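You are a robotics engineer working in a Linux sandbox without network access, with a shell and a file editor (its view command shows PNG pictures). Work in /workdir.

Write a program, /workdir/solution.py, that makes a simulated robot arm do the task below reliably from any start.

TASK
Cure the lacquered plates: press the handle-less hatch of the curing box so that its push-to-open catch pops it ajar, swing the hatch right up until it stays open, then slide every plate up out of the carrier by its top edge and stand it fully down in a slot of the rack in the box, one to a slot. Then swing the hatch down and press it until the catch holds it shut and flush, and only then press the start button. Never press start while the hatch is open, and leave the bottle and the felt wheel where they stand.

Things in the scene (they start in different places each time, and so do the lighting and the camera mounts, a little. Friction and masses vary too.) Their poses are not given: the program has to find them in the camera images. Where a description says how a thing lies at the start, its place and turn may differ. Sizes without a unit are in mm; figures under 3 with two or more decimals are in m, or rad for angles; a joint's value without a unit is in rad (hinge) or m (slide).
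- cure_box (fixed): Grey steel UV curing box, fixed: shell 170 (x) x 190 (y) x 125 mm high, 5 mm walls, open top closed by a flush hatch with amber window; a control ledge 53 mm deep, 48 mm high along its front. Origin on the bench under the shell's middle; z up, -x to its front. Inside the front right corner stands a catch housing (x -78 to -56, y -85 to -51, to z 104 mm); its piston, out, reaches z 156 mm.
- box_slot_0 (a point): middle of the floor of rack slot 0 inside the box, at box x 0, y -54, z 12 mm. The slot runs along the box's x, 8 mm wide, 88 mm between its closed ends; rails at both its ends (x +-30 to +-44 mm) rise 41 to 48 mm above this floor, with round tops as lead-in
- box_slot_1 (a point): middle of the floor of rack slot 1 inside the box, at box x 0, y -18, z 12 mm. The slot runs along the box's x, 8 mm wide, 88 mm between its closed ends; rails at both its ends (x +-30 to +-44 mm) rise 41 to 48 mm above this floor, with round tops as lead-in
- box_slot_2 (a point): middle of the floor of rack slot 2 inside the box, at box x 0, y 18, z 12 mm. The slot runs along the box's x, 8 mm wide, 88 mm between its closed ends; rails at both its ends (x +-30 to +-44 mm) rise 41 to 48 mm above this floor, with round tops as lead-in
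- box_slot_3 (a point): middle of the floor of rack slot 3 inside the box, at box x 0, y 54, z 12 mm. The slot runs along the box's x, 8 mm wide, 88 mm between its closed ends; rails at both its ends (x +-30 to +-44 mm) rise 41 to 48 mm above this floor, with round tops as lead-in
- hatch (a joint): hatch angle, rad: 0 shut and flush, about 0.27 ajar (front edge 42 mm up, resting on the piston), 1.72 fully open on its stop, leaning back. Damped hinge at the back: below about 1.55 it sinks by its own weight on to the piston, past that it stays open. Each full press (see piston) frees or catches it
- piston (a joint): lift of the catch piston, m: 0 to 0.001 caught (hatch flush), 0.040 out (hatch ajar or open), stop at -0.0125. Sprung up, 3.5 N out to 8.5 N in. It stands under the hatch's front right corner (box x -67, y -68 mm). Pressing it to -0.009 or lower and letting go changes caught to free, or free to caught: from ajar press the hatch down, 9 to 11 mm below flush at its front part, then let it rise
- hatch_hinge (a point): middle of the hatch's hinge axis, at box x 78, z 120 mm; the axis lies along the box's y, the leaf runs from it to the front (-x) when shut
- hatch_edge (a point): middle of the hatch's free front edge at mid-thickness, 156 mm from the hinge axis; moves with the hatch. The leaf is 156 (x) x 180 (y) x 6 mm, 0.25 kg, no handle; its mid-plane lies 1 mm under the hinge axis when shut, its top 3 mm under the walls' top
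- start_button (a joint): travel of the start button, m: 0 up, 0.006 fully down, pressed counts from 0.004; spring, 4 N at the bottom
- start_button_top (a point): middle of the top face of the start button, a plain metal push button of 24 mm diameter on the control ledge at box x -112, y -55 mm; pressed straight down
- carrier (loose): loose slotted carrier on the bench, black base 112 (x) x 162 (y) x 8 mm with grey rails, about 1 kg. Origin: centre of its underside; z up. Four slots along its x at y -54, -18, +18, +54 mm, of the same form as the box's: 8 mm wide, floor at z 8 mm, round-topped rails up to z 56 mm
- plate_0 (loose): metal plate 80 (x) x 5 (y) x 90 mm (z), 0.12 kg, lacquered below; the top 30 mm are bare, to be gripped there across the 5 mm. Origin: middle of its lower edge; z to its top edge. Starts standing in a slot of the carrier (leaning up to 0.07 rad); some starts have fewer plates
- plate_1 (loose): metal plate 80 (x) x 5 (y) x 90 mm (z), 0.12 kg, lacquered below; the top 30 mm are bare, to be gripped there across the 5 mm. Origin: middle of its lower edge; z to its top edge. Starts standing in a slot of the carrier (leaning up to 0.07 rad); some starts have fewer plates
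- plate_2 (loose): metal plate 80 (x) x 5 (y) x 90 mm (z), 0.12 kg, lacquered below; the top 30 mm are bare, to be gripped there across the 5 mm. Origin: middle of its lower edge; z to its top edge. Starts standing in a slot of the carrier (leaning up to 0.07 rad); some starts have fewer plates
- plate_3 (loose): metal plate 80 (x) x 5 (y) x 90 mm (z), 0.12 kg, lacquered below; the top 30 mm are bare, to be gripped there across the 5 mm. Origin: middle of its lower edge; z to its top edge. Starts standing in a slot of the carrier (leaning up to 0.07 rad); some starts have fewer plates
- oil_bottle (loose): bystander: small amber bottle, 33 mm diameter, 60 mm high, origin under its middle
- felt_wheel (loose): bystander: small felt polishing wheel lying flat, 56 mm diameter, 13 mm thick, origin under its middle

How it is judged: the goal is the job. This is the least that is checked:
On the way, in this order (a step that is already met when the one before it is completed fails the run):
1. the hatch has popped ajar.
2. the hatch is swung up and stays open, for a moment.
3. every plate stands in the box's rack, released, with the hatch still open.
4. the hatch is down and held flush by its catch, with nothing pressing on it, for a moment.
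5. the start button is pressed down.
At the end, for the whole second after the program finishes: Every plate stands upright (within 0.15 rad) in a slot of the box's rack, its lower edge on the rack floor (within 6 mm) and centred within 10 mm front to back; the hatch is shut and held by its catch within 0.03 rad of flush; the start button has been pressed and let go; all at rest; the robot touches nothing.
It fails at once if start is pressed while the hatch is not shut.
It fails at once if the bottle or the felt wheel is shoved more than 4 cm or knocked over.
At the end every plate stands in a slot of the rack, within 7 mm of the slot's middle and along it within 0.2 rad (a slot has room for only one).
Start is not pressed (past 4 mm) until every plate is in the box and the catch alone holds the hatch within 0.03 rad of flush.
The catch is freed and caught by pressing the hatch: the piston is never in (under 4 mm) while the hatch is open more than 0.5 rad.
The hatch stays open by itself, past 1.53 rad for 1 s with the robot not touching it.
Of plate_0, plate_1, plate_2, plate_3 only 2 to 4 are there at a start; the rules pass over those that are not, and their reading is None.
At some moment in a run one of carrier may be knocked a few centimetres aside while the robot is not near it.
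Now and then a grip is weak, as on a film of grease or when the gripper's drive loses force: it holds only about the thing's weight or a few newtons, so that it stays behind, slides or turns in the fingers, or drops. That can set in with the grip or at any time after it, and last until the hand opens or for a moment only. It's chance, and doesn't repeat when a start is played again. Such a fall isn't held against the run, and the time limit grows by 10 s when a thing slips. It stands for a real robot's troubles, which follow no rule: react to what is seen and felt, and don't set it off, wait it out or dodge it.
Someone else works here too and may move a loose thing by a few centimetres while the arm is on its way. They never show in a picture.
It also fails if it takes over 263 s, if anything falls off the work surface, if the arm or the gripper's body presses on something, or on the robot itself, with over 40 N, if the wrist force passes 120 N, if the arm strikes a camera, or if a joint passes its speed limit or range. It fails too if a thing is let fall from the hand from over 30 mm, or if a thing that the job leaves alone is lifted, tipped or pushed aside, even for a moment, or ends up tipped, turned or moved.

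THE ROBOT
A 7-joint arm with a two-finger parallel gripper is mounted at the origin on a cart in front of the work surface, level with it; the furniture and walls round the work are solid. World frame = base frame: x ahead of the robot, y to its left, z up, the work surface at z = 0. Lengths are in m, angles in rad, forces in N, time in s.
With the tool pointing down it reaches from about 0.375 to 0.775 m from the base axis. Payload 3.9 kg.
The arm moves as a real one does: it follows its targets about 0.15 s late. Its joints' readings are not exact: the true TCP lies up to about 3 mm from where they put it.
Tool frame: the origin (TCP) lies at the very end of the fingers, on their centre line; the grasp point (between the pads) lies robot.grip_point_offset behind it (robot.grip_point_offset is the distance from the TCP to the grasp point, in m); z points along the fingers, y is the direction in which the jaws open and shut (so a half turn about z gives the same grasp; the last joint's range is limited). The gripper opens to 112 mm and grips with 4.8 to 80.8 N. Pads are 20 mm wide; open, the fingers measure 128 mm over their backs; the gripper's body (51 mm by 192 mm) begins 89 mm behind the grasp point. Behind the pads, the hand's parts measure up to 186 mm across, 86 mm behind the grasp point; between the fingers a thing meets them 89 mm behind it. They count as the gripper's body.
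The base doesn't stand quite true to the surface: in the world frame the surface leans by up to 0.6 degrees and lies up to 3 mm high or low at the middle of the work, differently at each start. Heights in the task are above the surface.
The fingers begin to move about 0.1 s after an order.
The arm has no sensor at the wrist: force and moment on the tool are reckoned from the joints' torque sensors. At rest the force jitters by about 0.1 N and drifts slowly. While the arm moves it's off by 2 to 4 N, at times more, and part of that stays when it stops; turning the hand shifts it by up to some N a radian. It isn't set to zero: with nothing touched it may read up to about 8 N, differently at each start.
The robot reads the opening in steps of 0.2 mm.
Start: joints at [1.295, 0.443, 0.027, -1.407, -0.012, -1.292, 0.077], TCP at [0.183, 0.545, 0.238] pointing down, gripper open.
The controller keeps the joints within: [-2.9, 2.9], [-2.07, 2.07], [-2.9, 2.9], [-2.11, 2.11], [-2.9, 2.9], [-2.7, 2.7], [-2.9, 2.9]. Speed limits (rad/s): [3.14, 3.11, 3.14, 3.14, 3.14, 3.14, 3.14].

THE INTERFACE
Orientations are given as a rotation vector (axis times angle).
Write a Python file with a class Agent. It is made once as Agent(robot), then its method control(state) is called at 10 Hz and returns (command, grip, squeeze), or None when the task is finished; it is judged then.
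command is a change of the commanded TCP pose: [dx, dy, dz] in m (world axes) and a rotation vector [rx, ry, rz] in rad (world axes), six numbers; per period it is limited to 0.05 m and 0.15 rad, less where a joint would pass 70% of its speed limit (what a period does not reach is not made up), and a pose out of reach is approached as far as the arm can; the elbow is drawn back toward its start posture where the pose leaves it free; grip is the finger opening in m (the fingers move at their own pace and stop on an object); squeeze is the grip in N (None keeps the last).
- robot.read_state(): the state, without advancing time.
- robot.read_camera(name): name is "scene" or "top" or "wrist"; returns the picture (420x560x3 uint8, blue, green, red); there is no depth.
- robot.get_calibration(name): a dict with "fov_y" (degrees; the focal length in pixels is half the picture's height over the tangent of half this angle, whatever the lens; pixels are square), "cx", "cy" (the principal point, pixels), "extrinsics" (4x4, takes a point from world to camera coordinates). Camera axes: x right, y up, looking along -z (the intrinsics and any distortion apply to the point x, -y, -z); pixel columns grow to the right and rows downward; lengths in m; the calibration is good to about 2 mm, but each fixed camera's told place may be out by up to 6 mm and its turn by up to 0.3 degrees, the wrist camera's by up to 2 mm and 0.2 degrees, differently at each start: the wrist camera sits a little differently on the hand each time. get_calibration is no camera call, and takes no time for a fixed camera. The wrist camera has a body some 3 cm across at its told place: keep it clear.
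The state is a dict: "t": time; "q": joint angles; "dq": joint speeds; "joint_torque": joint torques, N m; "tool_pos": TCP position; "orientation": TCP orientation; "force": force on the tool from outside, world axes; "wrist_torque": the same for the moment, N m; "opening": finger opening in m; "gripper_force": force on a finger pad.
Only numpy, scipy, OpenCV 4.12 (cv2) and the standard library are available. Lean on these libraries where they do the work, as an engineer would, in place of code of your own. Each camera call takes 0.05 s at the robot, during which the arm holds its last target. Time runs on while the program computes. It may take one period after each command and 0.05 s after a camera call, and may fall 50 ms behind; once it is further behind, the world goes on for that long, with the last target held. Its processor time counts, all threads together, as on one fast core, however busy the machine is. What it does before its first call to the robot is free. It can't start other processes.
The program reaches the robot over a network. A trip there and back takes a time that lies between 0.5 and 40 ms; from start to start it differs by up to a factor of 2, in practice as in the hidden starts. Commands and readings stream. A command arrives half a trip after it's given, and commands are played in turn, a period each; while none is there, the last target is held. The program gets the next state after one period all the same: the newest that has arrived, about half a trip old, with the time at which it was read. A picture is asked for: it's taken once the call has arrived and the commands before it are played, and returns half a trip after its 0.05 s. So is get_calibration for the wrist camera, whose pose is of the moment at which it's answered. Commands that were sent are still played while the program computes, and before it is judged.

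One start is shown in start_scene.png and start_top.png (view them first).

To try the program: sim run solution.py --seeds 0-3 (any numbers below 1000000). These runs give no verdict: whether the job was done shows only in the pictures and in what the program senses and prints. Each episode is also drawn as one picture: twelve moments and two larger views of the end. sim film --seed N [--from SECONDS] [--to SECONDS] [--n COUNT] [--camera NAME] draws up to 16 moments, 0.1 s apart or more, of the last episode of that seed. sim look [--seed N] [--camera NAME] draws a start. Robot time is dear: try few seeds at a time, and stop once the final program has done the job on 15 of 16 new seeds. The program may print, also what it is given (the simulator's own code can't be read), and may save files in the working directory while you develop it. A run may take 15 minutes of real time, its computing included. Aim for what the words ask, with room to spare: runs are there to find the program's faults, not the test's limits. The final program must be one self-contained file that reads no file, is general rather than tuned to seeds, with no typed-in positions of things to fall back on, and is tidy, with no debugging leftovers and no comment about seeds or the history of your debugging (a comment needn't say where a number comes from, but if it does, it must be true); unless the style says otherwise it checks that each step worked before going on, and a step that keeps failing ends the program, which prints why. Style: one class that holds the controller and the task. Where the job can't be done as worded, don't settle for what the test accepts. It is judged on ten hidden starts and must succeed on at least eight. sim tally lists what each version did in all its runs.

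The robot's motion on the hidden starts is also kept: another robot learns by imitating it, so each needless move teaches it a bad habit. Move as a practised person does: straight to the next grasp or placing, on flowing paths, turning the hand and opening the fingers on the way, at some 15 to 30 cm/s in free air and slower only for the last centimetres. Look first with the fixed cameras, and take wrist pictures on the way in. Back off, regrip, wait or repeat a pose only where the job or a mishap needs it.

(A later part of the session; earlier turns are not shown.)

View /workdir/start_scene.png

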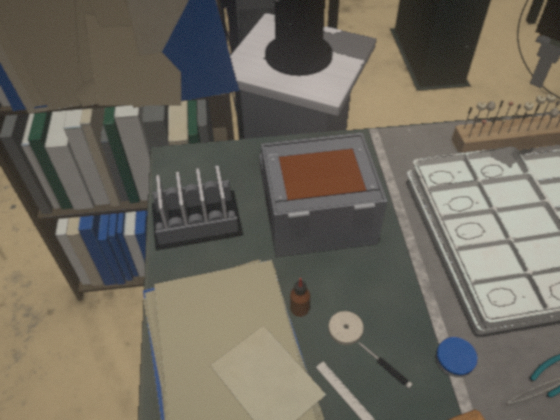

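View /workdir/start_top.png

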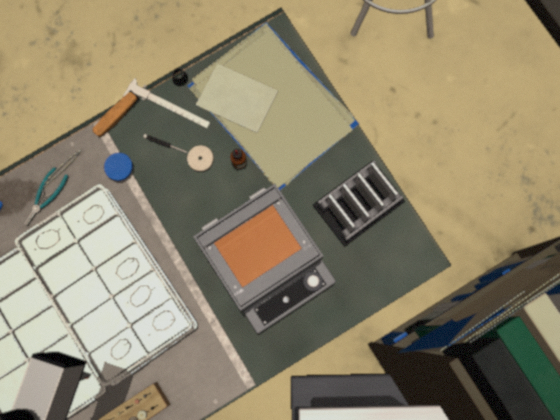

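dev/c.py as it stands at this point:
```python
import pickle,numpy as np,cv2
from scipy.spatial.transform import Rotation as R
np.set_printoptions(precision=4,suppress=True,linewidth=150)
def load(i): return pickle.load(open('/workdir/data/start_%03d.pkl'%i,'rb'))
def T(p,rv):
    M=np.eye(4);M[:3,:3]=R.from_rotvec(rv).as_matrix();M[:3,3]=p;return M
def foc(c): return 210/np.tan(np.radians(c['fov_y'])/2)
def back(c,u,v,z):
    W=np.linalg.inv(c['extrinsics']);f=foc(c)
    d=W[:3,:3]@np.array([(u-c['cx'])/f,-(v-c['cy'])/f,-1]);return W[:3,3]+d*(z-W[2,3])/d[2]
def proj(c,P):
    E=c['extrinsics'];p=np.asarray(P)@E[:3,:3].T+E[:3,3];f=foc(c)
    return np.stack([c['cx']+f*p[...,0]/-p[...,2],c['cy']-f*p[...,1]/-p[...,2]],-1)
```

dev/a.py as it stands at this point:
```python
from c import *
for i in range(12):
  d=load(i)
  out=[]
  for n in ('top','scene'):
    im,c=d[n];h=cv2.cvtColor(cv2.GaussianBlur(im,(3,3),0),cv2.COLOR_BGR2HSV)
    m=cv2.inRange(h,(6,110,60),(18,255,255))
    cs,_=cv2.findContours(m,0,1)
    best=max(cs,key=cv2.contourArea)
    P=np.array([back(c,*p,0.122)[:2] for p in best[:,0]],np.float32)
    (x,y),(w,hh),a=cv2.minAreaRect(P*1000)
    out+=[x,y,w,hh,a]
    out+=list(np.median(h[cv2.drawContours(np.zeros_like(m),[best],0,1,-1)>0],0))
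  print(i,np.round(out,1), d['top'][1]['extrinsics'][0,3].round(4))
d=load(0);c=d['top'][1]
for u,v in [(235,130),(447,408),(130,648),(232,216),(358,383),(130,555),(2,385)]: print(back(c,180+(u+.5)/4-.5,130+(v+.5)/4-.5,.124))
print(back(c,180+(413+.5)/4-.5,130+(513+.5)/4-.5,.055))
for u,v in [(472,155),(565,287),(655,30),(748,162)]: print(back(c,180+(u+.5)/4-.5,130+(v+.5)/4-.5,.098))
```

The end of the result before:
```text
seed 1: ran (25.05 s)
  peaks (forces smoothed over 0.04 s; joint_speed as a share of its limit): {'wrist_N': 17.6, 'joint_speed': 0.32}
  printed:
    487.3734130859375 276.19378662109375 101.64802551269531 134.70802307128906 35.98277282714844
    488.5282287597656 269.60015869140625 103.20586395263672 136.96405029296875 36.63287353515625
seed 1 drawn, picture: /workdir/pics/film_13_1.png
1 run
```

View /workdir/pics/film_13_1.png

```bash
cd /workdir/dev; cat > a.py <<'E'
from c import *
log,pics=pickle.load(open('../data/ex1.pkl','rb'))
for l in log:
  print('%.3f'%l['t'],l['tag'],np.round(l['tool_pos']*1e3,1),np.round((l['tool_pos']-l['cp'])*1e3,1),np.round(l['force'],1),np.round(l['q'],2),round(l['opening'],4))
for p in pics: print(p['n'],p['tag'],p['t0'],p['st']['t'],p['t2'])
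W=[p['im'] for p in pics if p['n']=='wrist']
W+=[W[0]*0]*(16-len(W))
cv2.imwrite('../m.png',np.vstack([np.hstack(W[k:k+4]) for k in (0,4,8,12)]))
E
python3 a.py
```

View /workdir/m.png

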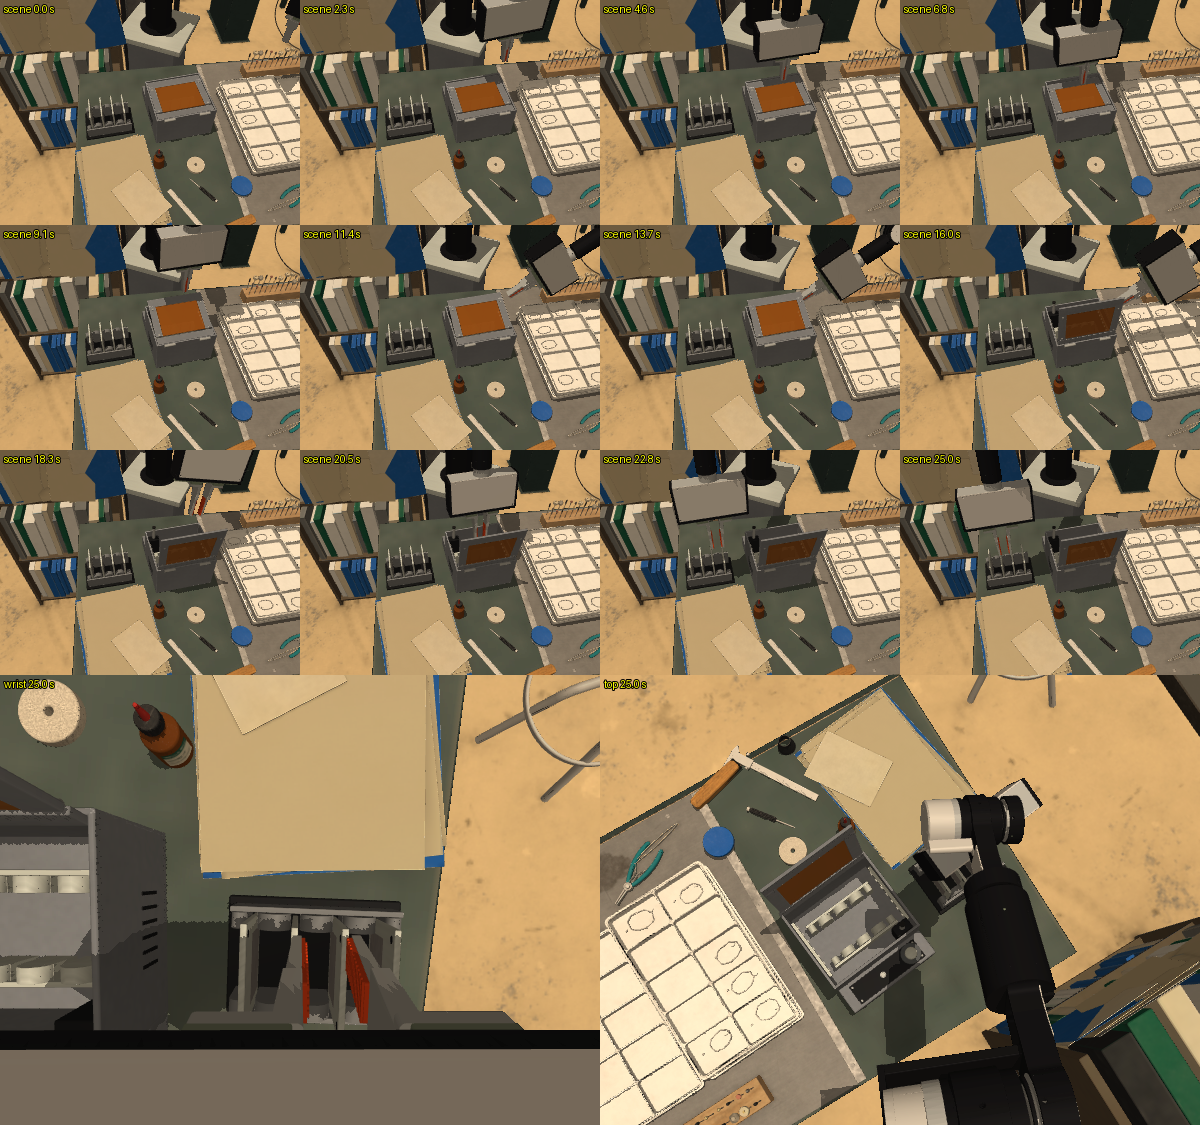

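```text
0.000 approach [183.3 544.6 237.8] [-1.1  1.3  0.2] [-0.1 -3.1 -0.9] [ 1.29  0.44  0.03 -1.41 -0.01 -1.29  0.08] 0.1121
0.292 approach [183.3 544.6 237.8] [-4.3  5.1  0.9] [-0.1 -3.1 -1. ] [ 1.29  0.44  0.03 -1.41 -0.01 -1.29  0.08] 0.1121
0.392 approach [183.3 544.6 237.8] [-9.4 11.1  1.9] [ 0.  -2.4 -0.9] [ 1.29  0.44  0.03 -1.41 -0.01 -1.29  0.08] 0.1053
0.492 approach [184.2 542.4 237.4] [-15.3  17.    2.9] [-0.6 -1.8 -0.7] [ 1.29  0.44  0.03 -1.41 -0.01 -1.29  0.08] 0.0935
0.592 approach [189.  537.1 236.7] [-18.9  21.7   3.8] [-0.3 -2.9 -1.2] [ 1.29  0.43  0.02 -1.43 -0.01 -1.28  0.08] 0.0811
0.692 approach [195.9 529.5 235.7] [-21.7  25.6   4.8] [-0.4 -2.4 -1.6] [ 1.28  0.43  0.01 -1.44 -0.01 -1.27  0.08] 0.0687
0.792 approach [204.1 520.3 234.3] [-24.4  29.4   5.6] [-0.7 -1.5 -1. ] [ 1.27  0.42 -0.   -1.46 -0.   -1.26  0.07] 0.056
0.892 approach [213.5 509.5 232.5] [-26.9  32.6   6.2] [-0.2 -1.5 -0.7] [ 1.25  0.41 -0.01 -1.48  0.   -1.25  0.07] 0.0436
0.992 approach [224.  497.2 230.5] [-29.1  35.5   6.8] [-0.1 -1.4 -0.4] [ 1.24  0.4  -0.03 -1.5   0.01 -1.24  0.07] 0.0312
1.092 approach [235.5 483.7 228.2] [-31.   37.8   7.2] [ 0.  -2.8 -0.8] [ 1.22  0.39 -0.04 -1.53  0.02 -1.23  0.06] 0.0185
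1.192 approach [247.8 469.1 225.7] [-32.5  39.7   7.5] [-0.5 -1.8 -0.2] [ 1.2   0.38 -0.06 -1.55  0.02 -1.22  0.06] 0.0061
1.292 approach [260.8 453.7 223. ] [-33.5  41.    7.7] [-0.5 -2.1  0.1] [ 1.18  0.37 -0.07 -1.57  0.03 -1.2   0.05] 0.0007
1.392 approach [274.4 437.7 220.3] [-34.2  41.8   7.8] [-0.4 -2.7  0.3] [ 1.15  0.36 -0.09 -1.59  0.03 -1.19  0.05] 0.0004
1.492 approach [288.3 421.2 217.5] [-34.3  42.    7.8] [-0.5 -3.   0.1] [ 1.12  0.35 -0.1  -1.61  0.04 -1.18  0.04] 0.0004
1.592 approach [302.3 404.5 214.6] [-34.1  41.7   7.8] [ 0.  -2.2 -2.1] [ 1.1   0.35 -0.12 -1.63  0.04 -1.17  0.03] 0.0004
1.692 approach [316.4 387.8 211.7] [-33.4  40.9   7.6] [-0.1 -2.5 -0.7] [ 1.07  0.34 -0.14 -1.64  0.05 -1.16  0.02] 0.0004
1.792 approach [330.2 371.3 208.9] [-32.2  39.5   7.3] [-1.9 -2.  -1.3] [ 1.04  0.34 -0.15 -1.65  0.05 -1.15  0.01] 0.0004
1.950 approach [348.  349.9 205.6] [-26.4  32.2   6.4] [-0.4 -2.4 -0.4] [ 0.99  0.34 -0.17 -1.67  0.06 -1.14 -0.  ] 0.0004
2.050 approach [357.5 339.  204.3] [-27.8  34.3   7.3] [-0.8 -2.4 -1.5] [ 0.97  0.34 -0.17 -1.67  0.06 -1.13 -0.01] 0.0004
2.150 approach [369.  325.6 203.4] [-26.   32.4   8.4] [-1.5 -2.3 -1.8] [ 0.94  0.34 -0.18 -1.67  0.07 -1.13 -0.02] 0.0004
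2.317 approach [384.3 307.3 200.6] [-19.1  24.    7.3] [-2.2 -2.3 -1.1] [ 0.9   0.35 -0.19 -1.68  0.07 -1.12 -0.03] 0.0004
2.417 approach [391.3 298.9 198. ] [-18.9  23.7   6.1] [-1.5 -1.8 -0.5] [ 0.88  0.35 -0.2  -1.68  0.08 -1.11 -0.04] 0.0004
2.517 approach [399.2 288.9 195.4] [-16.   19.8   4.5] [-1.7 -2.6 -1.1] [ 0.86  0.36 -0.2  -1.68  0.08 -1.11 -0.05] 0.0004
2.683 approach [408.6 276.3 192.4] [-9.8 11.   2.2] [-1.5 -2.9 -1.5] [ 0.83  0.36 -0.2  -1.68  0.08 -1.11 -0.05] 0.0004
2.783 approach [412.4 271.3 191.3] [-7.2  7.3  1.3] [-1.9 -1.8 -1.6] [ 0.81  0.37 -0.2  -1.68  0.08 -1.11 -0.06] 0.0004
2.883 approach [416.  266.3 190.5] [-3.6  2.3  0.5] [-1.8 -3.  -1. ] [ 0.8   0.37 -0.2  -1.68  0.08 -1.11 -0.06] 0.0004
2.983 approach [418.5 262.8 190.3] [-1.  -1.2  0.3] [-2.  -3.4 -0.8] [ 0.79  0.37 -0.2  -1.68  0.08 -1.1  -0.06] 0.0004
3.083 approach [419.  263.  189.9] [-0.6 -1.  -0.1] [-2.2 -2.7 -0.3] [ 0.79  0.37 -0.2  -1.68  0.08 -1.1  -0.06] 0.0004
3.183 approach [418.9 264.3 189.5] [-0.7  0.3 -0.5] [-1.7 -2.3 -0.8] [ 0.78  0.37 -0.19 -1.68  0.08 -1.1  -0.06] 0.0004
3.283 approach [419.4 264.5 189.2] [-0.2  0.5 -0.8] [-1.4 -2.5 -0.8] [ 0.78  0.37 -0.18 -1.68  0.08 -1.1  -0.05] 0.0004
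3.383 approach [419.8 264.7 189. ] [ 0.2  0.7 -1. ] [-2.  -2.4 -0.6] [ 0.78  0.37 -0.18 -1.68  0.07 -1.1  -0.05] 0.0004
3.483 down [420.2 264.9 188.8] [0.6 1.2 1.3] [-1.7 -2.3 -0.9] [ 0.77  0.37 -0.17 -1.68  0.07 -1.1  -0.05] 0.0004
3.783 down [420.2 264.6 190.3] [0.4 1.7 9.4] [-1.2 -1.5 -2. ] [ 0.77  0.36 -0.17 -1.68  0.07 -1.1  -0.05] 0.0004
3.883 down [420.2 264.5 188.9] [ 0.3  2.7 17.2] [-1.4 -1.7 -1.2] [ 0.76  0.36 -0.17 -1.68  0.07 -1.1  -0.05] 0.0004
3.983 down [420.5 264.1 185.7] [ 0.2  3.7 24.7] [-1.8 -2.2 -0.5] [ 0.76  0.36 -0.16 -1.69  0.07 -1.08 -0.05] 0.0004
4.083 down [420.9 263.2 179.7] [ 0.5  4.2 29.4] [-1.3 -1.3 -1.7] [ 0.76  0.37 -0.16 -1.71  0.07 -1.07 -0.05] 0.0004
4.183 down [421.1 261.6 169.4] [ 0.4  3.8 28.3] [-0.9 -3.  -0.7] [ 0.75  0.38 -0.15 -1.72  0.07 -1.04 -0.06] 0.0004
4.283 down [421.2 259.8 157.7] [ 0.4  2.8 23.2] [-2.1 -2.  -0.8] [ 0.75  0.39 -0.15 -1.74  0.07 -1.02 -0.06] 0.0004
4.383 down [421.3 258.2 147.3] [ 0.4  1.5 15.3] [-2.5 -2.  -2.2] [ 0.74  0.4  -0.15 -1.75  0.07 -0.99 -0.07] 0.0004
4.483 down [421.3 257.  139.3] [0.5 0.3 7.3] [-1.2 -3.9 -1.8] [ 0.74  0.41 -0.14 -1.76  0.07 -0.97 -0.07] 0.0004
4.583 down [421.3 256.5 134.8] [ 0.4 -0.2  2.8] [-1.2 -3.1 -1.6] [ 0.73  0.41 -0.14 -1.77  0.07 -0.96 -0.07] 0.0004
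4.683 down [421.3 256.6 133.3] [ 0.4 -0.   1.3] [-1.8 -3.1 -1. ] [ 0.73  0.42 -0.14 -1.77  0.07 -0.96 -0.07] 0.0004
4.783 down [421.1 257.  132.7] [0.2 0.3 0.7] [-1.6 -2.8 -0.7] [ 0.73  0.42 -0.13 -1.77  0.07 -0.96 -0.07] 0.0004
4.883 press [420.8 257.3 132.3] [-0.1  0.6  1.3] [-1.2 -3.2 -0.1] [ 0.73  0.42 -0.13 -1.77  0.07 -0.96 -0.07] 0.0004
5.058 press [420.4 257.6 131.8] [-0.4  0.9  1.8] [-1.3 -3.3 -0.2] [ 0.72  0.42 -0.13 -1.77  0.07 -0.96 -0.07] 0.0004
5.158 press [420.5 257.6 131.3] [-0.4  0.9  2.3] [-1.2 -3.   0.4] [ 0.72  0.42 -0.13 -1.77  0.06 -0.96 -0.07] 0.0004
5.258 press [420.7 257.3 130.8] [-0.1  0.7  2.8] [-1.1 -2.4  0.3] [ 0.72  0.42 -0.12 -1.78  0.06 -0.95 -0.07] 0.0004
5.358 press [420.9 257.3 130.2] [0.  0.6 3.2] [-1.2 -2.5  0.4] [ 0.72  0.42 -0.12 -1.78  0.06 -0.95 -0.07] 0.0004
5.458 press [421.  257.2 129.6] [0.2 0.6 3.6] [-1.4 -2.9  0.7] [ 0.72  0.42 -0.12 -1.78  0.06 -0.95 -0.07] 0.0004
5.558 press [421.2 257.3 129. ] [0.3 0.6 4. ] [-1.2 -2.8  0.4] [ 0.71  0.42 -0.12 -1.78  0.06 -0.95 -0.07] 0.0004
5.658 press [421.2 257.2 128. ] [0.4 0.6 4. ] [-2.  -2.7  0.4] [ 0.71  0.42 -0.11 -1.78  0.06 -0.94 -0.06] 0.0004
5.758 press [421.1 257.1 126.6] [0.3 0.4 3.6] [-1.6 -3.1  0.6] [ 0.71  0.42 -0.11 -1.78  0.06 -0.94 -0.06] 0.0004
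5.858 press [421.1 257.1 125.3] [0.2 0.4 3.3] [-1.8 -3.6  0.2] [ 0.71  0.42 -0.11 -1.79  0.06 -0.94 -0.06] 0.0004
5.958 press [421.1 257.  124.2] [0.2 0.3 3.2] [-2.3 -2.9  0.1] [ 0.71  0.42 -0.11 -1.79  0.05 -0.94 -0.06] 0.0004
6.058 press [421.1 257.  123.4] [0.2 0.3 3.4] [-3.1 -3.1  4.9] [ 0.71  0.42 -0.11 -1.79  0.05 -0.93 -0.06] 0.0004
6.158 press [421.  257.  122.6] [0.2 0.3 3.6] [-4.  -3.1  6.2] [ 0.71  0.42 -0.1  -1.79  0.05 -0.93 -0.06] 0.0004
6.258 press [421.  257.  121.7] [0.2 0.3 3.7] [-4.6 -2.9  6.7] [ 0.7   0.42 -0.1  -1.79  0.05 -0.93 -0.06] 0.0004
6.358 press [421.  257.  120.8] [0.1 0.3 3.8] [-5.2 -3.1  7. ] [ 0.7   0.42 -0.1  -1.79  0.05 -0.93 -0.06] 0.0004
6.458 press [421.  257.  119.8] [0.1 0.3 3.8] [-5.  -3.   7.1] [ 0.7   0.42 -0.1  -1.79  0.05 -0.92 -0.06] 0.0004
6.558 press [421.  257.  118.8] [0.1 0.3 3.8] [-3.9 -2.7  7.2] [ 0.7   0.43 -0.1  -1.79  0.05 -0.92 -0.06] 0.0004
6.658 press [421.  257.  117.9] [0.1 0.4 3.9] [-3.7 -2.7  7.6] [ 0.7   0.43 -0.1  -1.8   0.05 -0.92 -0.06] 0.0004
6.758 press [421.  257.1 116.9] [0.2 0.4 3.9] [-3.8 -3.2  7.9] [ 0.7   0.43 -0.1  -1.8   0.05 -0.92 -0.06] 0.0004
6.858 press [421.1 257.1 115.9] [0.2 0.4 3.9] [-3.3 -2.4  8. ] [ 0.7   0.43 -0.09 -1.8   0.05 -0.91 -0.06] 0.0004
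6.958 press [421.1 257.1 114.9] [0.2 0.4 3.9] [-2.8 -2.4  8.3] [ 0.7   0.43 -0.09 -1.8   0.05 -0.91 -0.06] 0.0004
7.058 press [421.1 257.1 113.9] [0.2 0.4 3.9] [-2.3 -3.1  8.3] [ 0.7   0.43 -0.09 -1.8   0.05 -0.91 -0.06] 0.0004
7.158 press [421.2 257.2 113. ] [0.3 0.5 4. ] [-3.2 -3.1  8.3] [ 0.69  0.43 -0.09 -1.8   0.05 -0.91 -0.06] 0.0004
7.258 press [421.2 257.2 112. ] [0.3 0.5 3. ] [-3.4 -3.3  8.7] [ 0.69  0.43 -0.09 -1.8   0.05 -0.9  -0.06] 0.0004
7.358 press [421.2 257.2 111.1] [0.4 0.6 2.1] [-3.5 -3.5  8.9] [ 0.69  0.43 -0.09 -1.81  0.05 -0.9  -0.06] 0.0004
7.458 press [421.3 257.2 110.9] [0.4 0.6 1.9] [-4.5 -3.7 13.2] [ 0.69  0.43 -0.09 -1.81  0.05 -0.9  -0.06] 0.0004
7.558 up [421.3 257.2 110.8] [ 0.4  0.6 -0.4] [-4.9 -3.7 14.9] [ 0.69  0.43 -0.09 -1.81  0.05 -0.9  -0.05] 0.0004
7.733 up [421.3 257.2 110.8] [ 0.4  0.6 -6.7] [-5.6 -3.9 16.7] [ 0.69  0.43 -0.08 -1.81  0.05 -0.9  -0.05] 0.0004
7.833 up [421.3 257.3 110.7] [  0.4   0.6 -15.8] [-6.1 -3.9 17. ] [ 0.69  0.43 -0.08 -1.81  0.04 -0.9  -0.05] 0.0004
7.933 up [421.1 257.1 111.7] [  0.3   0.4 -25.9] [ 1.5 -0.8  6.2] [ 0.69  0.43 -0.08 -1.8   0.04 -0.91 -0.05] 0.0004
8.033 up [420.9 256.9 117.5] [  0.    0.2 -32. ] [ 2.3 -0.5  3.3] [ 0.69  0.43 -0.08 -1.8   0.04 -0.92 -0.05] 0.0004
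8.133 up [419.6 255.8 127.7] [ -1.3  -0.9 -33.8] [ 1.  -1.4  0.8] [ 0.69  0.41 -0.08 -1.79  0.04 -0.95 -0.05] 0.0004
8.233 up [419.4 255.6 140.7] [ -1.5  -1.  -31.8] [-1.4 -1.7 -1.5] [ 0.69  0.39 -0.08 -1.77  0.04 -0.98 -0.05] 0.0004
8.333 up [420.  256.1 154. ] [ -0.9  -0.6 -27.6] [-0.2 -3.5 -0.9] [ 0.69  0.38 -0.08 -1.76  0.04 -1.01 -0.05] 0.0004
8.433 up [420.6 256.7 166.4] [ -0.2  -0.  -21.3] [-1.4 -2.7 -2.4] [ 0.69  0.36 -0.08 -1.74  0.03 -1.04 -0.04] 0.0004
8.533 up [420.9 256.9 176.8] [  0.1   0.2 -13.2] [-2.  -2.6 -1. ] [ 0.69  0.35 -0.08 -1.73  0.03 -1.06 -0.04] 0.0004
8.633 up [421.1 257.  184.3] [ 0.2  0.4 -5.7] [-1.8 -2.3 -0.2] [ 0.69  0.34 -0.08 -1.72  0.03 -1.08 -0.04] 0.0004
8.733 up [421.1 257.1 188.5] [ 0.3  0.4 -1.5] [-1.3 -2.9 -1. ] [ 0.69  0.34 -0.08 -1.71  0.03 -1.09 -0.04] 0.0004
8.833 up [421.  257.  189.9] [ 0.1  0.3 -0.1] [-1.7 -2.6 -0.8] [ 0.69  0.34 -0.08 -1.71  0.03 -1.1  -0.04] 0.0004
8.933 up [420.9 256.9 190.2] [0.1 0.2 0.2] [-1.8 -2.6 -0.8] [ 0.68  0.34 -0.08 -1.71  0.03 -1.1  -0.04] 0.0004
9.033 up [420.9 256.9 190.3] [0.1 0.2 0.3] [-1.7 -2.6 -0.9] [ 0.68  0.34 -0.07 -1.71  0.03 -1.1  -0.04] 0.0004
9.133 side [421.  256.9 190.4] [ 0.6 -0.5  0.6] [-1.7 -2.8 -0.8] [ 0.68  0.34 -0.07 -1.71  0.03 -1.1  -0.04] 0.0004
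9.433 side [421.3 256.7 190.7] [ 2.5 -3.   1.4] [-1.7 -2.8 -0.9] [ 0.68  0.34 -0.07 -1.71  0.03 -1.1  -0.04] 0.0004
9.533 side [422.5 255.6 191.2] [ 6.  -7.6  2.6] [-1.  -3.3 -0.6] [ 0.69  0.34 -0.07 -1.71  0.02 -1.1  -0.02] 0.0004
9.633 side [421.7 258.2 191.9] [ 8.2 -9.5  4.2] [-1.3 -3.5  0.1] [ 0.71  0.34 -0.07 -1.71 -0.01 -1.1   0.01] 0.0004
9.733 side [419.2 262.5 191.9] [  9.3 -10.6   5.4] [-1.1 -2.6  0.2] [ 0.74  0.34 -0.08 -1.72 -0.05 -1.09  0.06] 0.0004
9.833 side [416.6 266.4 193.2] [ 10.8 -12.6   7.9] [-1.6 -3.8 -0.3] [ 0.8   0.34 -0.08 -1.73 -0.11 -1.09  0.13] 0.0004
9.933 side [414.  272.  193.5] [ 12.5 -13.4   9.6] [-1.9 -3.6 -0.6] [ 0.86  0.34 -0.09 -1.73 -0.17 -1.09  0.22] 0.0004
10.033 side [410.8 279.  192.2] [ 13.7 -13.    9.7] [-0.8 -3.   0.1] [ 0.93  0.36 -0.1  -1.74 -0.24 -1.1   0.32] 0.0004
10.133 side [406.2 285.3 190.4] [ 13.5 -13.2   9.3] [-0.5 -3.1  0.7] [ 1.    0.38 -0.11 -1.74 -0.32 -1.12  0.41] 0.0004
10.233 side [400.7 291.  187.8] [ 12.3 -14.    8.1] [-1.6 -2.4 -0.5] [ 1.07  0.42 -0.12 -1.74 -0.39 -1.15  0.51] 0.0004
10.333 side [394.9 295.8 184.9] [ 10.5 -15.1   6.4] [-2.  -2.1 -0.3] [ 1.14  0.46 -0.13 -1.74 -0.45 -1.18  0.6 ] 0.0004
10.433 side [390.6 302.5 183.2] [  9.8 -13.7   5.9] [-1.7 -1.1  0.6] [ 1.2   0.5  -0.14 -1.72 -0.5  -1.22  0.67] 0.0004
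10.533 side [386.5 309.  181.7] [  8.7 -11.8   5.3] [-2.9 -0.4 -0.5] [ 1.25  0.55 -0.15 -1.71 -0.54 -1.27  0.74] 0.0004
10.633 side [382.7 314.8 180.2] [ 7.2 -9.5  4.5] [-2.3 -1.4 -0.2] [ 1.29  0.6  -0.16 -1.69 -0.57 -1.31  0.79] 0.0004
10.733 side [379.3 319.9 178.8] [ 5.4 -6.6  3.7] [-1.5 -1.6  0.1] [ 1.32  0.64 -0.16 -1.67 -0.6  -1.35  0.83] 0.0004
10.833 side [376.6 324.  177.7] [ 3.2 -3.3  2.7] [-1.5 -0.3  0.1] [ 1.35  0.68 -0.17 -1.66 -0.62 -1.38  0.85] 0.0004
10.933 side [374.7 326.7 176.9] [ 1.2 -0.4  4.5] [-2.2 -0.9 -0.9] [ 1.37  0.71 -0.17 -1.64 -0.63 -1.41  0.87] 0.0004
11.033 side [373.9 327.6 176. ] [ 0.1  0.9 10.4] [-1.8 -0.1 -0.4] [ 1.38  0.73 -0.18 -1.64 -0.63 -1.42  0.88] 0.0004
11.133 side [373.8 327.5 174.1] [-0.4  1.4 17.1] [-2.1 -0.6 -1. ] [ 1.39  0.74 -0.18 -1.63 -0.64 -1.42  0.89] 0.0004
11.233 side [374.  326.6 170.9] [-0.7  1.1 22.5] [-3.  -2.3  0.5] [ 1.39  0.75 -0.19 -1.63 -0.64 -1.42  0.89] 0.0004
11.333 side [375.2 328.3 163.6] [ 0.2  3.3 21.9] [-2.1 -0.7  0.9] [ 1.39  0.76 -0.19 -1.63 -0.64 -1.41  0.9 ] 0.0004
11.433 side [375.6 327.6 154.8] [ 0.5  2.8 15.8] [-2.6 -1.5 -0.2] [ 1.39  0.77 -0.19 -1.64 -0.64 -1.39  0.91] 0.0004
11.533 side [375.9 326.5 147.2] [0.8 1.6 8.2] [-1.9 -1.7 -0.1] [ 1.39  0.78 -0.19 -1.65 -0.64 -1.38  0.92] 0.0004
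11.633 side [376.3 325.9 142.8] [1.1 1.  3.8] [-2.5 -1.1 -0.7] [ 1.39  0.79 -0.19 -1.65 -0.64 -1.37  0.92] 0.0004
11.733 side [376.1 325.6 140.9] [0.9 0.7 1.9] [-2.4 -1.3 -1. ] [ 1.39  0.79 -0.2  -1.65 -0.63 -1.37  0.92] 0.0004
11.833 side [375.8 325.5 140.4] [0.7 0.6 1.4] [-2.8 -1.6 -0.6] [ 1.4   0.79 -0.2  -1.65 -0.63 -1.37  0.92] 0.0004
11.933 in [375.6 325.3 140.1] [-0.3  1.5  1.1] [-2.5 -1.7 -0.7] [ 1.4   0.8  -0.2  -1.65 -0.63 -1.36  0.92] 0.0004
12.233 in [375.4 325.  139.7] [-2.6  3.9  0.7] [-2.6 -1.7 -0.4] [ 1.4   0.8  -0.2  -1.65 -0.63 -1.36  0.92] 0.0004
12.333 in [376.  324.8 139.6] [-4.8  7.5  0.6] [-2.4 -1.8  0.1] [ 1.4   0.8  -0.21 -1.65 -0.63 -1.36  0.92] 0.0004
12.433 in [377.  322.8 139.1] [-7.1  9.9  0.1] [-3.4 -1.8  1.1] [ 1.4   0.8  -0.21 -1.65 -0.63 -1.35  0.92] 0.0004
12.533 in [378.1 319.8 138. ] [-9.3 11.4 -1. ] [-2.9 -0.5  1.4] [ 1.4   0.8  -0.22 -1.66 -0.63 -1.35  0.91] 0.0004
12.633 in [379.7 316.1 136.7] [-10.6  11.6  -2.3] [-3.7  0.4  1.3] [ 1.4   0.8  -0.22 -1.67 -0.63 -1.34  0.91] 0.0004
12.733 in [383.5 311.6 136.6] [-8.8  9.8 -2.4] [-3.4 -0.3  1. ] [ 1.39  0.79 -0.23 -1.68 -0.63 -1.33  0.91] 0.0004
12.833 in [387.5 307.2 137.7] [-5.6  6.4 -1.3] [-2.  -1.1 -0.1] [ 1.39  0.79 -0.23 -1.69 -0.64 -1.32  0.91] 0.0004
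12.933 in [390.5 303.8 138.7] [-2.6  3.  -0.3] [-2.1 -0.5 -0.3] [ 1.38  0.79 -0.24 -1.69 -0.64 -1.31  0.91] 0.0004
13.033 in [391.8 302.5 138.8] [-1.2  1.7 -0.2] [-5.7  0.7  0. ] [ 1.38  0.78 -0.24 -1.69 -0.64 -1.31  0.9 ] 0.0004
13.133 in [392.1 302.3 138.7] [-0.9  1.5 -0.3] [-7.4  1.8 -0.2] [ 1.38  0.78 -0.24 -1.69 -0.64 -1.3   0.9 ] 0.0004
13.233 arc [392.4 302.2 138.7] [-0.9  1.2 -0.4] [-10.1   2.8  -0.2] [ 1.38  0.78 -0.24 -1.7  -0.64 -1.3   0.9 ] 0.0004
13.533 arc [392.8 302.1 138.8] [-2.9  2.2 -8. ] [-11.1   3.7   0.4] [ 1.38  0.78 -0.24 -1.7  -0.64 -1.3   0.9 ] 0.0004
13.633 arc [393. 302. 139.] [ -5.6   2.9 -15.3] [-13.6   5.3  -0.2] [ 1.38  0.78 -0.24 -1.7  -0.64 -1.3   0.9 ] 0.0004
13.733 arc [393.8 302.  141.5] [ -7.9   3.4 -20. ] [-12.7   9.8  -1.5] [ 1.38  0.78 -0.24 -1.7  -0.64 -1.3   0.89] 0.0004
13.833 arc [395.1 302.8 146.3] [ -8.8   2.7 -22.3] [-10.3   8.9  -2.9] [ 1.38  0.77 -0.25 -1.69 -0.64 -1.3   0.88] 0.0004
13.933 arc [398.1 302.6 153.4] [ -8.3   0.6 -22. ] [-9.   8.2 -3.7] [ 1.38  0.76 -0.25 -1.69 -0.64 -1.31  0.87] 0.0004
14.033 arc [401.2 302.6 161. ] [ -8.   -1.4 -21. ] [-6.5  6.  -2.5] [ 1.38  0.75 -0.25 -1.68 -0.64 -1.32  0.85] 0.0004
14.133 arc [404.  303.1 168.3] [ -8.2  -3.3 -20. ] [-4.5  4.  -2.8] [ 1.37  0.75 -0.26 -1.67 -0.64 -1.33  0.84] 0.0004
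14.233 arc [406.9 304.  175.5] [ -8.7  -4.9 -18.8] [-3.3  3.  -2.8] [ 1.37  0.74 -0.26 -1.65 -0.65 -1.35  0.83] 0.0004
14.333 arc [410.4 305.3 183.5] [ -9.   -6.3 -16.5] [-4.1  1.  -2.1] [ 1.37  0.74 -0.26 -1.64 -0.65 -1.36  0.81] 0.0004
14.433 arc [414.1 307.5 190.7] [ -9.4  -7.2 -14.6] [-3.8  0.7 -3.4] [ 1.36  0.74 -0.26 -1.62 -0.65 -1.38  0.8 ] 0.0004
14.533 arc [417.8 310.  197.2] [ -9.9  -7.8 -13.2] [-3.   0.4 -2.5] [ 1.36  0.73 -0.26 -1.6  -0.65 -1.39  0.79] 0.0004
14.633 arc [421.8 312.9 203.1] [-10.5  -8.3 -12. ] [-3.   0.5 -2. ] [ 1.35  0.73 -0.26 -1.59 -0.65 -1.4   0.77] 0.0004
14.733 arc [426.  316.1 208.8] [-11.1  -8.7 -10.6] [-2.6 -1.2 -1.1] [ 1.34  0.73 -0.26 -1.57 -0.65 -1.41  0.76] 0.0004
14.833 arc [430.6 319.5 214.7] [-11.5  -9.   -8.6] [-2.8  0.1 -1.8] [ 1.34  0.73 -0.26 -1.55 -0.65 -1.42  0.75] 0.0004
14.933 arc [435.4 323.1 220.7] [-11.9  -9.3  -6.1] [-4.6 -0.1 -0.8] [ 1.33  0.73 -0.26 -1.53 -0.66 -1.43  0.73] 0.0004
15.033 arc [440.6 326.6 225.3] [-12.2  -9.9  -4.6] [-3.7 -1.  -1.5] [ 1.32  0.74 -0.26 -1.5  -0.66 -1.44  0.72] 0.0004
15.133 arc [445.8 329.9 228.5] [-12.6 -10.8  -4.2] [-5.  -1.5  0.9] [ 1.32  0.75 -0.26 -1.48 -0.66 -1.45  0.7 ] 0.0004
15.233 arc [451.4 333.2 231.4] [-12.7 -11.7  -3.6] [-4.3 -0.7 -1. ] [ 1.31  0.75 -0.26 -1.46 -0.66 -1.46  0.69] 0.0004
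15.333 arc [456.8 337.5 233.6] [-13.3 -11.9  -3.4] [-3.5 -2.2 -0.7] [ 1.3   0.76 -0.26 -1.43 -0.66 -1.47  0.68] 0.0004
15.433 arc [462.2 342.2 235.3] [-14.  -11.6  -3.1] [-2.7 -1.8  0.4] [ 1.29  0.77 -0.26 -1.41 -0.66 -1.48  0.66] 0.0004
15.533 arc [467.8 347.  237. ] [-14.5 -11.4  -2.5] [-3.2 -1.7 -0.5] [ 1.28  0.78 -0.25 -1.38 -0.67 -1.49  0.65] 0.0004
15.633 arc [473.6 351.7 238.5] [-14.8 -11.3  -1.7] [-3.9 -2.6 -0.6] [ 1.27  0.79 -0.25 -1.36 -0.67 -1.5   0.64] 0.0004
15.733 arc [479.6 356.4 239.7] [-15.1 -11.3  -0.8] [-3.9 -0.9 -0. ] [ 1.26  0.8  -0.25 -1.33 -0.67 -1.5   0.63] 0.0004
15.833 arc [485.8 361.1 240.5] [-15.3 -11.3   0.2] [-4.2 -1.4 -0.4] [ 1.25  0.82 -0.25 -1.3  -0.67 -1.51  0.61] 0.0004
15.933 arc [492.  365.8 240.9] [-15.4 -11.3   1.2] [-4.2 -1.1  0.5] [ 1.24  0.83 -0.24 -1.28 -0.67 -1.52  0.6 ] 0.0004
16.033 arc [498.2 370.5 240.9] [-9.2 -6.6  1.2] [-4.9 -2.2  1.2] [ 1.23  0.84 -0.24 -1.25 -0.67 -1.53  0.59] 0.0004
16.133 arc [504.1 374.8 240.4] [-3.3 -2.3  0.6] [-2.4 -1.9  0. ] [ 1.23  0.86 -0.24 -1.22 -0.68 -1.53  0.58] 0.0004
16.233 arc [506.7 376.6 239.7] [-0.7 -0.5 -0. ] [-3.  -1.4  0.4] [ 1.22  0.86 -0.24 -1.21 -0.68 -1.53  0.58] 0.0004
16.333 arc [507.3 377.5 239.8] [-0.1  0.4  0.1] [-3.2 -1.   0.2] [ 1.22  0.86 -0.24 -1.21 -0.68 -1.54  0.57] 0.0004
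16.433 arc [507.5 378.  240. ] [0.1 1.  0.2] [-3.2 -1.7  0.4] [ 1.22  0.87 -0.24 -1.21 -0.68 -1.54  0.57] 0.0004
16.533 away [507.6 378.3 239.9] [ 1.7  2.9 -0.4] [-3.5 -1.1  0.1] [ 1.22  0.87 -0.24 -1.21 -0.68 -1.54  0.57] 0.0004
16.825 away [508.3 376.1 240.5] [ 6.6  5.2 -1.3] [-3.9 -1.1  0.6] [ 1.22  0.87 -0.24 -1.21 -0.67 -1.54  0.57] 0.0004
16.925 away [507.7 375.7 237.9] [12.1 11.4 -6.2] [-3.  -0.1 -0.5] [ 1.22  0.86 -0.24 -1.21 -0.67 -1.53  0.57] 0.0072
17.025 away [504.3 372.2 237.2] [16.2 16.  -9.7] [-2.5 -1.3  0.1] [ 1.22  0.83 -0.25 -1.25 -0.65 -1.5   0.57] 0.0185
17.125 away [499.2 367.3 239.8] [ 19.2  19.9 -10.1] [-2.7  0.3 -0. ] [ 1.22  0.78 -0.25 -1.3  -0.63 -1.45  0.57] 0.0216
17.225 away [491.5 362.2 243. ] [19.5 23.5 -9.8] [-2.5  0.9 -0.6] [ 1.22  0.72 -0.25 -1.36 -0.6  -1.39  0.56] 0.022
17.325 away [483.4 354.9 246.7] [18.8 24.4 -9. ] [-2.  -0.7 -1.5] [ 1.22  0.64 -0.25 -1.42 -0.57 -1.33  0.55] 0.022
17.425 away [475.8 345.8 250.5] [17.4 21.9 -7.4] [-2.1 -1.6  0.2] [ 1.2   0.57 -0.25 -1.49 -0.54 -1.26  0.53] 0.022
17.525 away [468.8 336.4 254.2] [14.5 17.  -5.3] [-2.6 -2.5 -0.3] [ 1.19  0.5  -0.25 -1.55 -0.5  -1.2   0.5 ] 0.022
17.625 away [462.8 327.8 257.4] [10.1 10.1 -2.6] [-2.5 -1.8 -0.7] [ 1.17  0.44 -0.25 -1.6  -0.46 -1.15  0.47] 0.022
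17.725 away [458.3 321.5 260. ] [4.5 5.1 0.8] [-1.5 -1.5 -0.3] [ 1.15  0.39 -0.25 -1.63 -0.44 -1.11  0.44] 0.022
17.825 away [455.4 318.6 261. ] [-1.1  5.9  4.1] [-1.7 -1.1  0.6] [ 1.14  0.36 -0.24 -1.65 -0.42 -1.09  0.42] 0.022
17.925 away [454.3 317.8 259.7] [-6.2 10.4  6.2] [-2.2 -1.6  0.1] [ 1.13  0.35 -0.24 -1.66 -0.4  -1.08  0.41] 0.022
18.025 away [455.3 315.5 257.1] [-10.   14.7   7.6] [-3.  -1.5 -0.5] [ 1.1   0.34 -0.23 -1.67 -0.38 -1.06  0.38] 0.022
18.125 away [458.4 310.8 253.9] [-12.3  17.1   8.9] [-2.  -3.4  0.3] [ 1.06  0.33 -0.23 -1.67 -0.34 -1.04  0.33] 0.022
18.225 away [462.5 304.7 250.2] [-13.4  18.2   9.6] [-3.  -4.  -0.2] [ 1.02  0.32 -0.22 -1.67 -0.28 -1.02  0.27] 0.022
18.325 away [467.3 297.8 246. ] [-13.5  17.8   9.5] [-2.5 -3.4  0.1] [ 0.95  0.32 -0.21 -1.67 -0.22 -1.    0.2 ] 0.022
18.425 away [471.7 289.8 240.8] [-13.1  15.2   7.7] [-2.4 -2.5 -1.1] [ 0.89  0.31 -0.19 -1.67 -0.15 -0.99  0.12] 0.022
18.525 away [475.3 281.5 235.1] [-12.3  10.6   4.3] [-1.9 -2.8 -1.1] [ 0.82  0.31 -0.18 -1.67 -0.08 -0.98  0.04] 0.022
18.625 away [479.5 275.3 231.9] [-9.   5.7  1.9] [-1.3 -3.3 -1.5] [ 0.76  0.31 -0.16 -1.67 -0.02 -0.98 -0.03] 0.022
18.725 away [483.7 270.9 230.8] [-4.8  1.3  0.8] [-0.7 -4.6 -1.8] [ 0.72  0.31 -0.15 -1.66  0.03 -0.98 -0.08] 0.022
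18.825 away [486.6 268.6 230.5] [-1.9 -1.   0.5] [-0.8 -3.8 -1.6] [ 0.69  0.31 -0.14 -1.66  0.06 -0.98 -0.11] 0.022
18.925 away [488.2 268.9 231. ] [-0.3 -0.7  1. ] [-1.3 -4.3 -0.8] [ 0.67  0.31 -0.14 -1.66  0.07 -0.98 -0.12] 0.022
19.025 away [488.7 270.  231.2] [0.2 0.4 1.2] [-1.4 -4.7 -1.3] [ 0.67  0.31 -0.13 -1.65  0.07 -0.98 -0.13] 0.022
19.125 away [488.8 270.5 231.2] [0.2 0.9 1.2] [-1.3 -4.9 -1.4] [ 0.67  0.31 -0.13 -1.65  0.07 -0.98 -0.13] 0.022
19.225 away [488.5 270.7 231. ] [-0.1  1.1  3.2] [-1.2 -4.8 -1. ] [ 0.66  0.31 -0.13 -1.65  0.07 -0.98 -0.13] 0.022
19.517 away [488.4 270.8 230.7] [-0.1  1.2  9. ] [-0.8 -5.  -1.2] [ 0.66  0.31 -0.12 -1.65  0.07 -0.98 -0.13] 0.022
19.617 away [488.5 270.9 230.6] [-0.   1.3 17.9] [-1.5 -5.1 -1.1] [ 0.66  0.31 -0.12 -1.65  0.07 -0.98 -0.13] 0.022
19.717 away [489.6 271.4 227.5] [ 1.1  1.8 25.6] [-2.  -4.  -0.8] [ 0.66  0.31 -0.12 -1.66  0.07 -0.97 -0.13] 0.022
19.817 away [489.3 270.8 218.9] [ 0.8  1.2 28.9] [-1.6 -3.9 -1.1] [ 0.66  0.32 -0.12 -1.67  0.07 -0.95 -0.13] 0.022
19.917 away [489.2 270.1 208.2] [ 0.7  0.5 30. ] [-1.2 -3.4 -0.6] [ 0.65  0.33 -0.12 -1.69  0.07 -0.92 -0.13] 0.022
20.017 away [489.3 269.6 196.5] [ 0.8 -0.  29.3] [-1.6 -3.3 -1.5] [ 0.65  0.34 -0.11 -1.71  0.07 -0.9  -0.13] 0.022
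20.117 away [489.4 269.1 184.7] [ 0.9 -0.5 26.4] [-0.9 -3.  -1.3] [ 0.65  0.35 -0.11 -1.73  0.07 -0.87 -0.13] 0.022
20.217 away [489.1 269.4 173.5] [ 0.5 -0.2 21.2] [-2.4 -3.7 -1.4] [ 0.65  0.36 -0.11 -1.74  0.07 -0.84 -0.13] 0.022
20.317 away [488.8 269.5 163.7] [ 0.3 -0.1 13.7] [-1.4 -3.2 -2.8] [ 0.65  0.37 -0.11 -1.76  0.08 -0.82 -0.14] 0.022
20.417 away [488.7 269.6 156.5] [ 0.1 -0.   6.5] [-0.9 -2.8 -2.5] [ 0.64  0.38 -0.1  -1.76  0.08 -0.8  -0.14] 0.022
20.517 away [488.6 269.7 152.5] [0.1 0.1 2.5] [-1.1 -3.6 -1.3] [ 0.64  0.39 -0.1  -1.77  0.08 -0.79 -0.14] 0.022
20.617 away [488.7 269.8 151.2] [0.2 0.2 1.2] [-0.6 -4.4 -0.7] [ 0.64  0.39 -0.1  -1.77  0.08 -0.79 -0.14] 0.022
20.717 away [488.7 270.  150.9] [0.2 0.4 0.9] [-0.9 -4.7 -0. ] [ 0.64  0.39 -0.1  -1.77  0.08 -0.78 -0.14] 0.022
20.817 away [488.6 270.2 150.7] [0.1 0.6 0.7] [-1.  -4.9 -0.1] [ 0.64  0.39 -0.1  -1.77  0.08 -0.78 -0.14] 0.022
20.917 away [488.5 270.3 150.4] [-2.1  3.4 -1. ] [-1.3 -4.8 -0.6] [ 0.64  0.39 -0.1  -1.77  0.08 -0.78 -0.14] 0.022
21.150 away [488.4 270.2 150.2] [-7.6 10.7 -5. ] [-0.9 -4.8 -0.9] [ 0.64  0.39 -0.09 -1.77  0.08 -0.78 -0.14] 0.022
21.250 away [489.7 268.1 150.1] [-14.3  19.3 -10.7] [-1.4 -3.3 -1.4] [ 0.63  0.39 -0.09 -1.77  0.08 -0.78 -0.14] 0.022
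21.350 away [492.4 261.5 150.9] [-21.3  25.8 -16.7] [-2.5 -3.1 -1.8] [ 0.62  0.39 -0.09 -1.77  0.08 -0.79 -0.16] 0.022
21.450 away [500.  251.9 155.2] [-24.3  30.5 -19.8] [-1.8 -2.3 -1.4] [ 0.59  0.39 -0.09 -1.76  0.08 -0.81 -0.18] 0.022
21.550 away [509.3 240.5 161.8] [-25.6  33.3 -20.6] [-0.4 -2.1 -0.9] [ 0.56  0.38 -0.09 -1.74  0.08 -0.83 -0.21] 0.022
21.650 away [519.5 227.1 169. ] [-25.2  33.  -20.2] [-2.  -2.8 -1.3] [ 0.53  0.38 -0.09 -1.72  0.09 -0.85 -0.24] 0.022
21.750 away [529.9 213.1 176.5] [-22.8  29.8 -18.3] [-0.9 -2.8 -1.5] [ 0.49  0.38 -0.08 -1.69  0.09 -0.88 -0.28] 0.022
21.850 away [540.  199.7 184.3] [-18.1  23.7 -14.3] [-2.  -2.5 -0.9] [ 0.45  0.38 -0.08 -1.67  0.1  -0.9  -0.31] 0.022
21.950 away [548.9 188.  191.7] [-11.3  14.7  -8.3] [-2.1 -4.4 -2.5] [ 0.42  0.38 -0.08 -1.65  0.1  -0.92 -0.34] 0.022
22.050 away [555.4 179.7 197.7] [-6.6  9.  -0.9] [-0.7 -3.4 -1.2] [ 0.4   0.38 -0.08 -1.63  0.11 -0.94 -0.36] 0.022
22.150 away [559.2 175.1 201.2] [-8.  11.4  6.4] [-1.3 -3.1 -0.6] [ 0.39  0.38 -0.07 -1.62  0.11 -0.95 -0.37] 0.022
22.250 away [561.7 172.2 201. ] [-13.2  18.8  11.8] [-1.5 -3.2 -0.4] [ 0.38  0.39 -0.07 -1.62  0.11 -0.95 -0.38] 0.022
22.350 away [565.1 167.1 197.8] [-19.2  26.3  15.4] [-1.8 -2.1 -0.3] [ 0.36  0.39 -0.07 -1.61  0.11 -0.95 -0.4 ] 0.022
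22.450 away [570.2 158.3 192.4] [-24.3  31.1  17.4] [-2.8 -3.  -1.2] [ 0.34  0.41 -0.06 -1.61  0.12 -0.95 -0.42] 0.022
22.550 away [579.2 147.  186.1] [-25.4  33.4  18.5] [-1.7 -2.6 -1. ] [ 0.31  0.42 -0.06 -1.6   0.12 -0.94 -0.44] 0.022
22.650 away [589.  133.9 178.9] [-24.9  32.9  18.1] [-1.6 -2.5 -0.8] [ 0.28  0.44 -0.06 -1.58  0.13 -0.93 -0.47] 0.022
22.750 away [598.8 120.3 171.5] [-22.8  29.7  16.3] [-0.4 -3.  -1.3] [ 0.25  0.47 -0.05 -1.57  0.13 -0.93 -0.5 ] 0.022
22.850 away [608.3 107.4 164.5] [-18.6  23.8  13.1] [-1.3 -2.8 -1.2] [ 0.22  0.49 -0.04 -1.56  0.14 -0.93 -0.53] 0.022
22.950 away [616.8  96.1 158.4] [-11.9  15.1   8.4] [-1.1 -2.  -0.4] [ 0.19  0.5  -0.04 -1.54  0.14 -0.92 -0.55] 0.022
23.050 away [623.2  87.8 153.8] [-5.6  6.8  3.8] [-2.3 -2.  -0.9] [ 0.17  0.52 -0.03 -1.53  0.14 -0.92 -0.57] 0.022
23.150 away [626.7  83.2 151.4] [-2.   2.2  1.4] [-1.3 -3.1 -1.2] [ 0.16  0.53 -0.03 -1.53  0.14 -0.92 -0.58] 0.022
23.250 away [628.1  82.2 150.7] [-0.7  1.2  0.7] [-0.8 -3.  -1.2] [ 0.15  0.53 -0.02 -1.53  0.14 -0.92 -0.58] 0.022
23.350 away [628.5  82.6 150.7] [-0.2  1.5  0.7] [-1.1 -2.9 -0.9] [ 0.15  0.53 -0.02 -1.53  0.14 -0.92 -0.58] 0.022
23.450 away [628.7  83.1 150.7] [-0.   2.1  0.7] [-0.9 -2.6 -1. ] [ 0.15  0.53 -0.02 -1.53  0.14 -0.92 -0.58] 0.022
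top start 0.0 0.0583 0.0583
scene start 0.0583 0.125 0.125
wrist start 0.125 0.1833 0.1917
wrist mov 1.7917 1.85 1.85
wrist mov 2.15 2.2167 2.2167
wrist mov 2.5167 2.5833 2.5833
wrist above 3.4833 3.55 3.5583
scene above 3.5583 3.625 3.625
top above 3.625 3.6833 3.6833
wrist near 4.8833 4.95 4.9583
wrist pressed 7.5583 7.625 7.6333
wrist ajar 9.1333 9.2 9.2083
scene ajar 9.2083 9.275 9.275
top ajar 9.275 9.3333 9.3333
wrist side 11.9333 12.0 12.0083
scene side 12.0083 12.075 12.075
top side 12.075 12.1333 12.1333
wrist in 13.2333 13.3 13.3083
scene in 13.3083 13.375 13.375
top in 13.375 13.4333 13.4333
wrist arc 16.5333 16.5917 16.6
scene arc 16.6 16.6667 16.6667
top arc 16.6667 16.725 16.725
wrist open 19.225 19.2833 19.2917
scene open 19.2917 19.3583 19.3583
top open 19.3583 19.4167 19.4167
wrist open2 20.9167 20.975 20.9833
scene open2 20.9833 21.05 21.05
wrist carrier 23.55 23.6167 23.625
scene carrier 23.625 23.6833 23.6833
top carrier 23.6833 23.75 23.75
```

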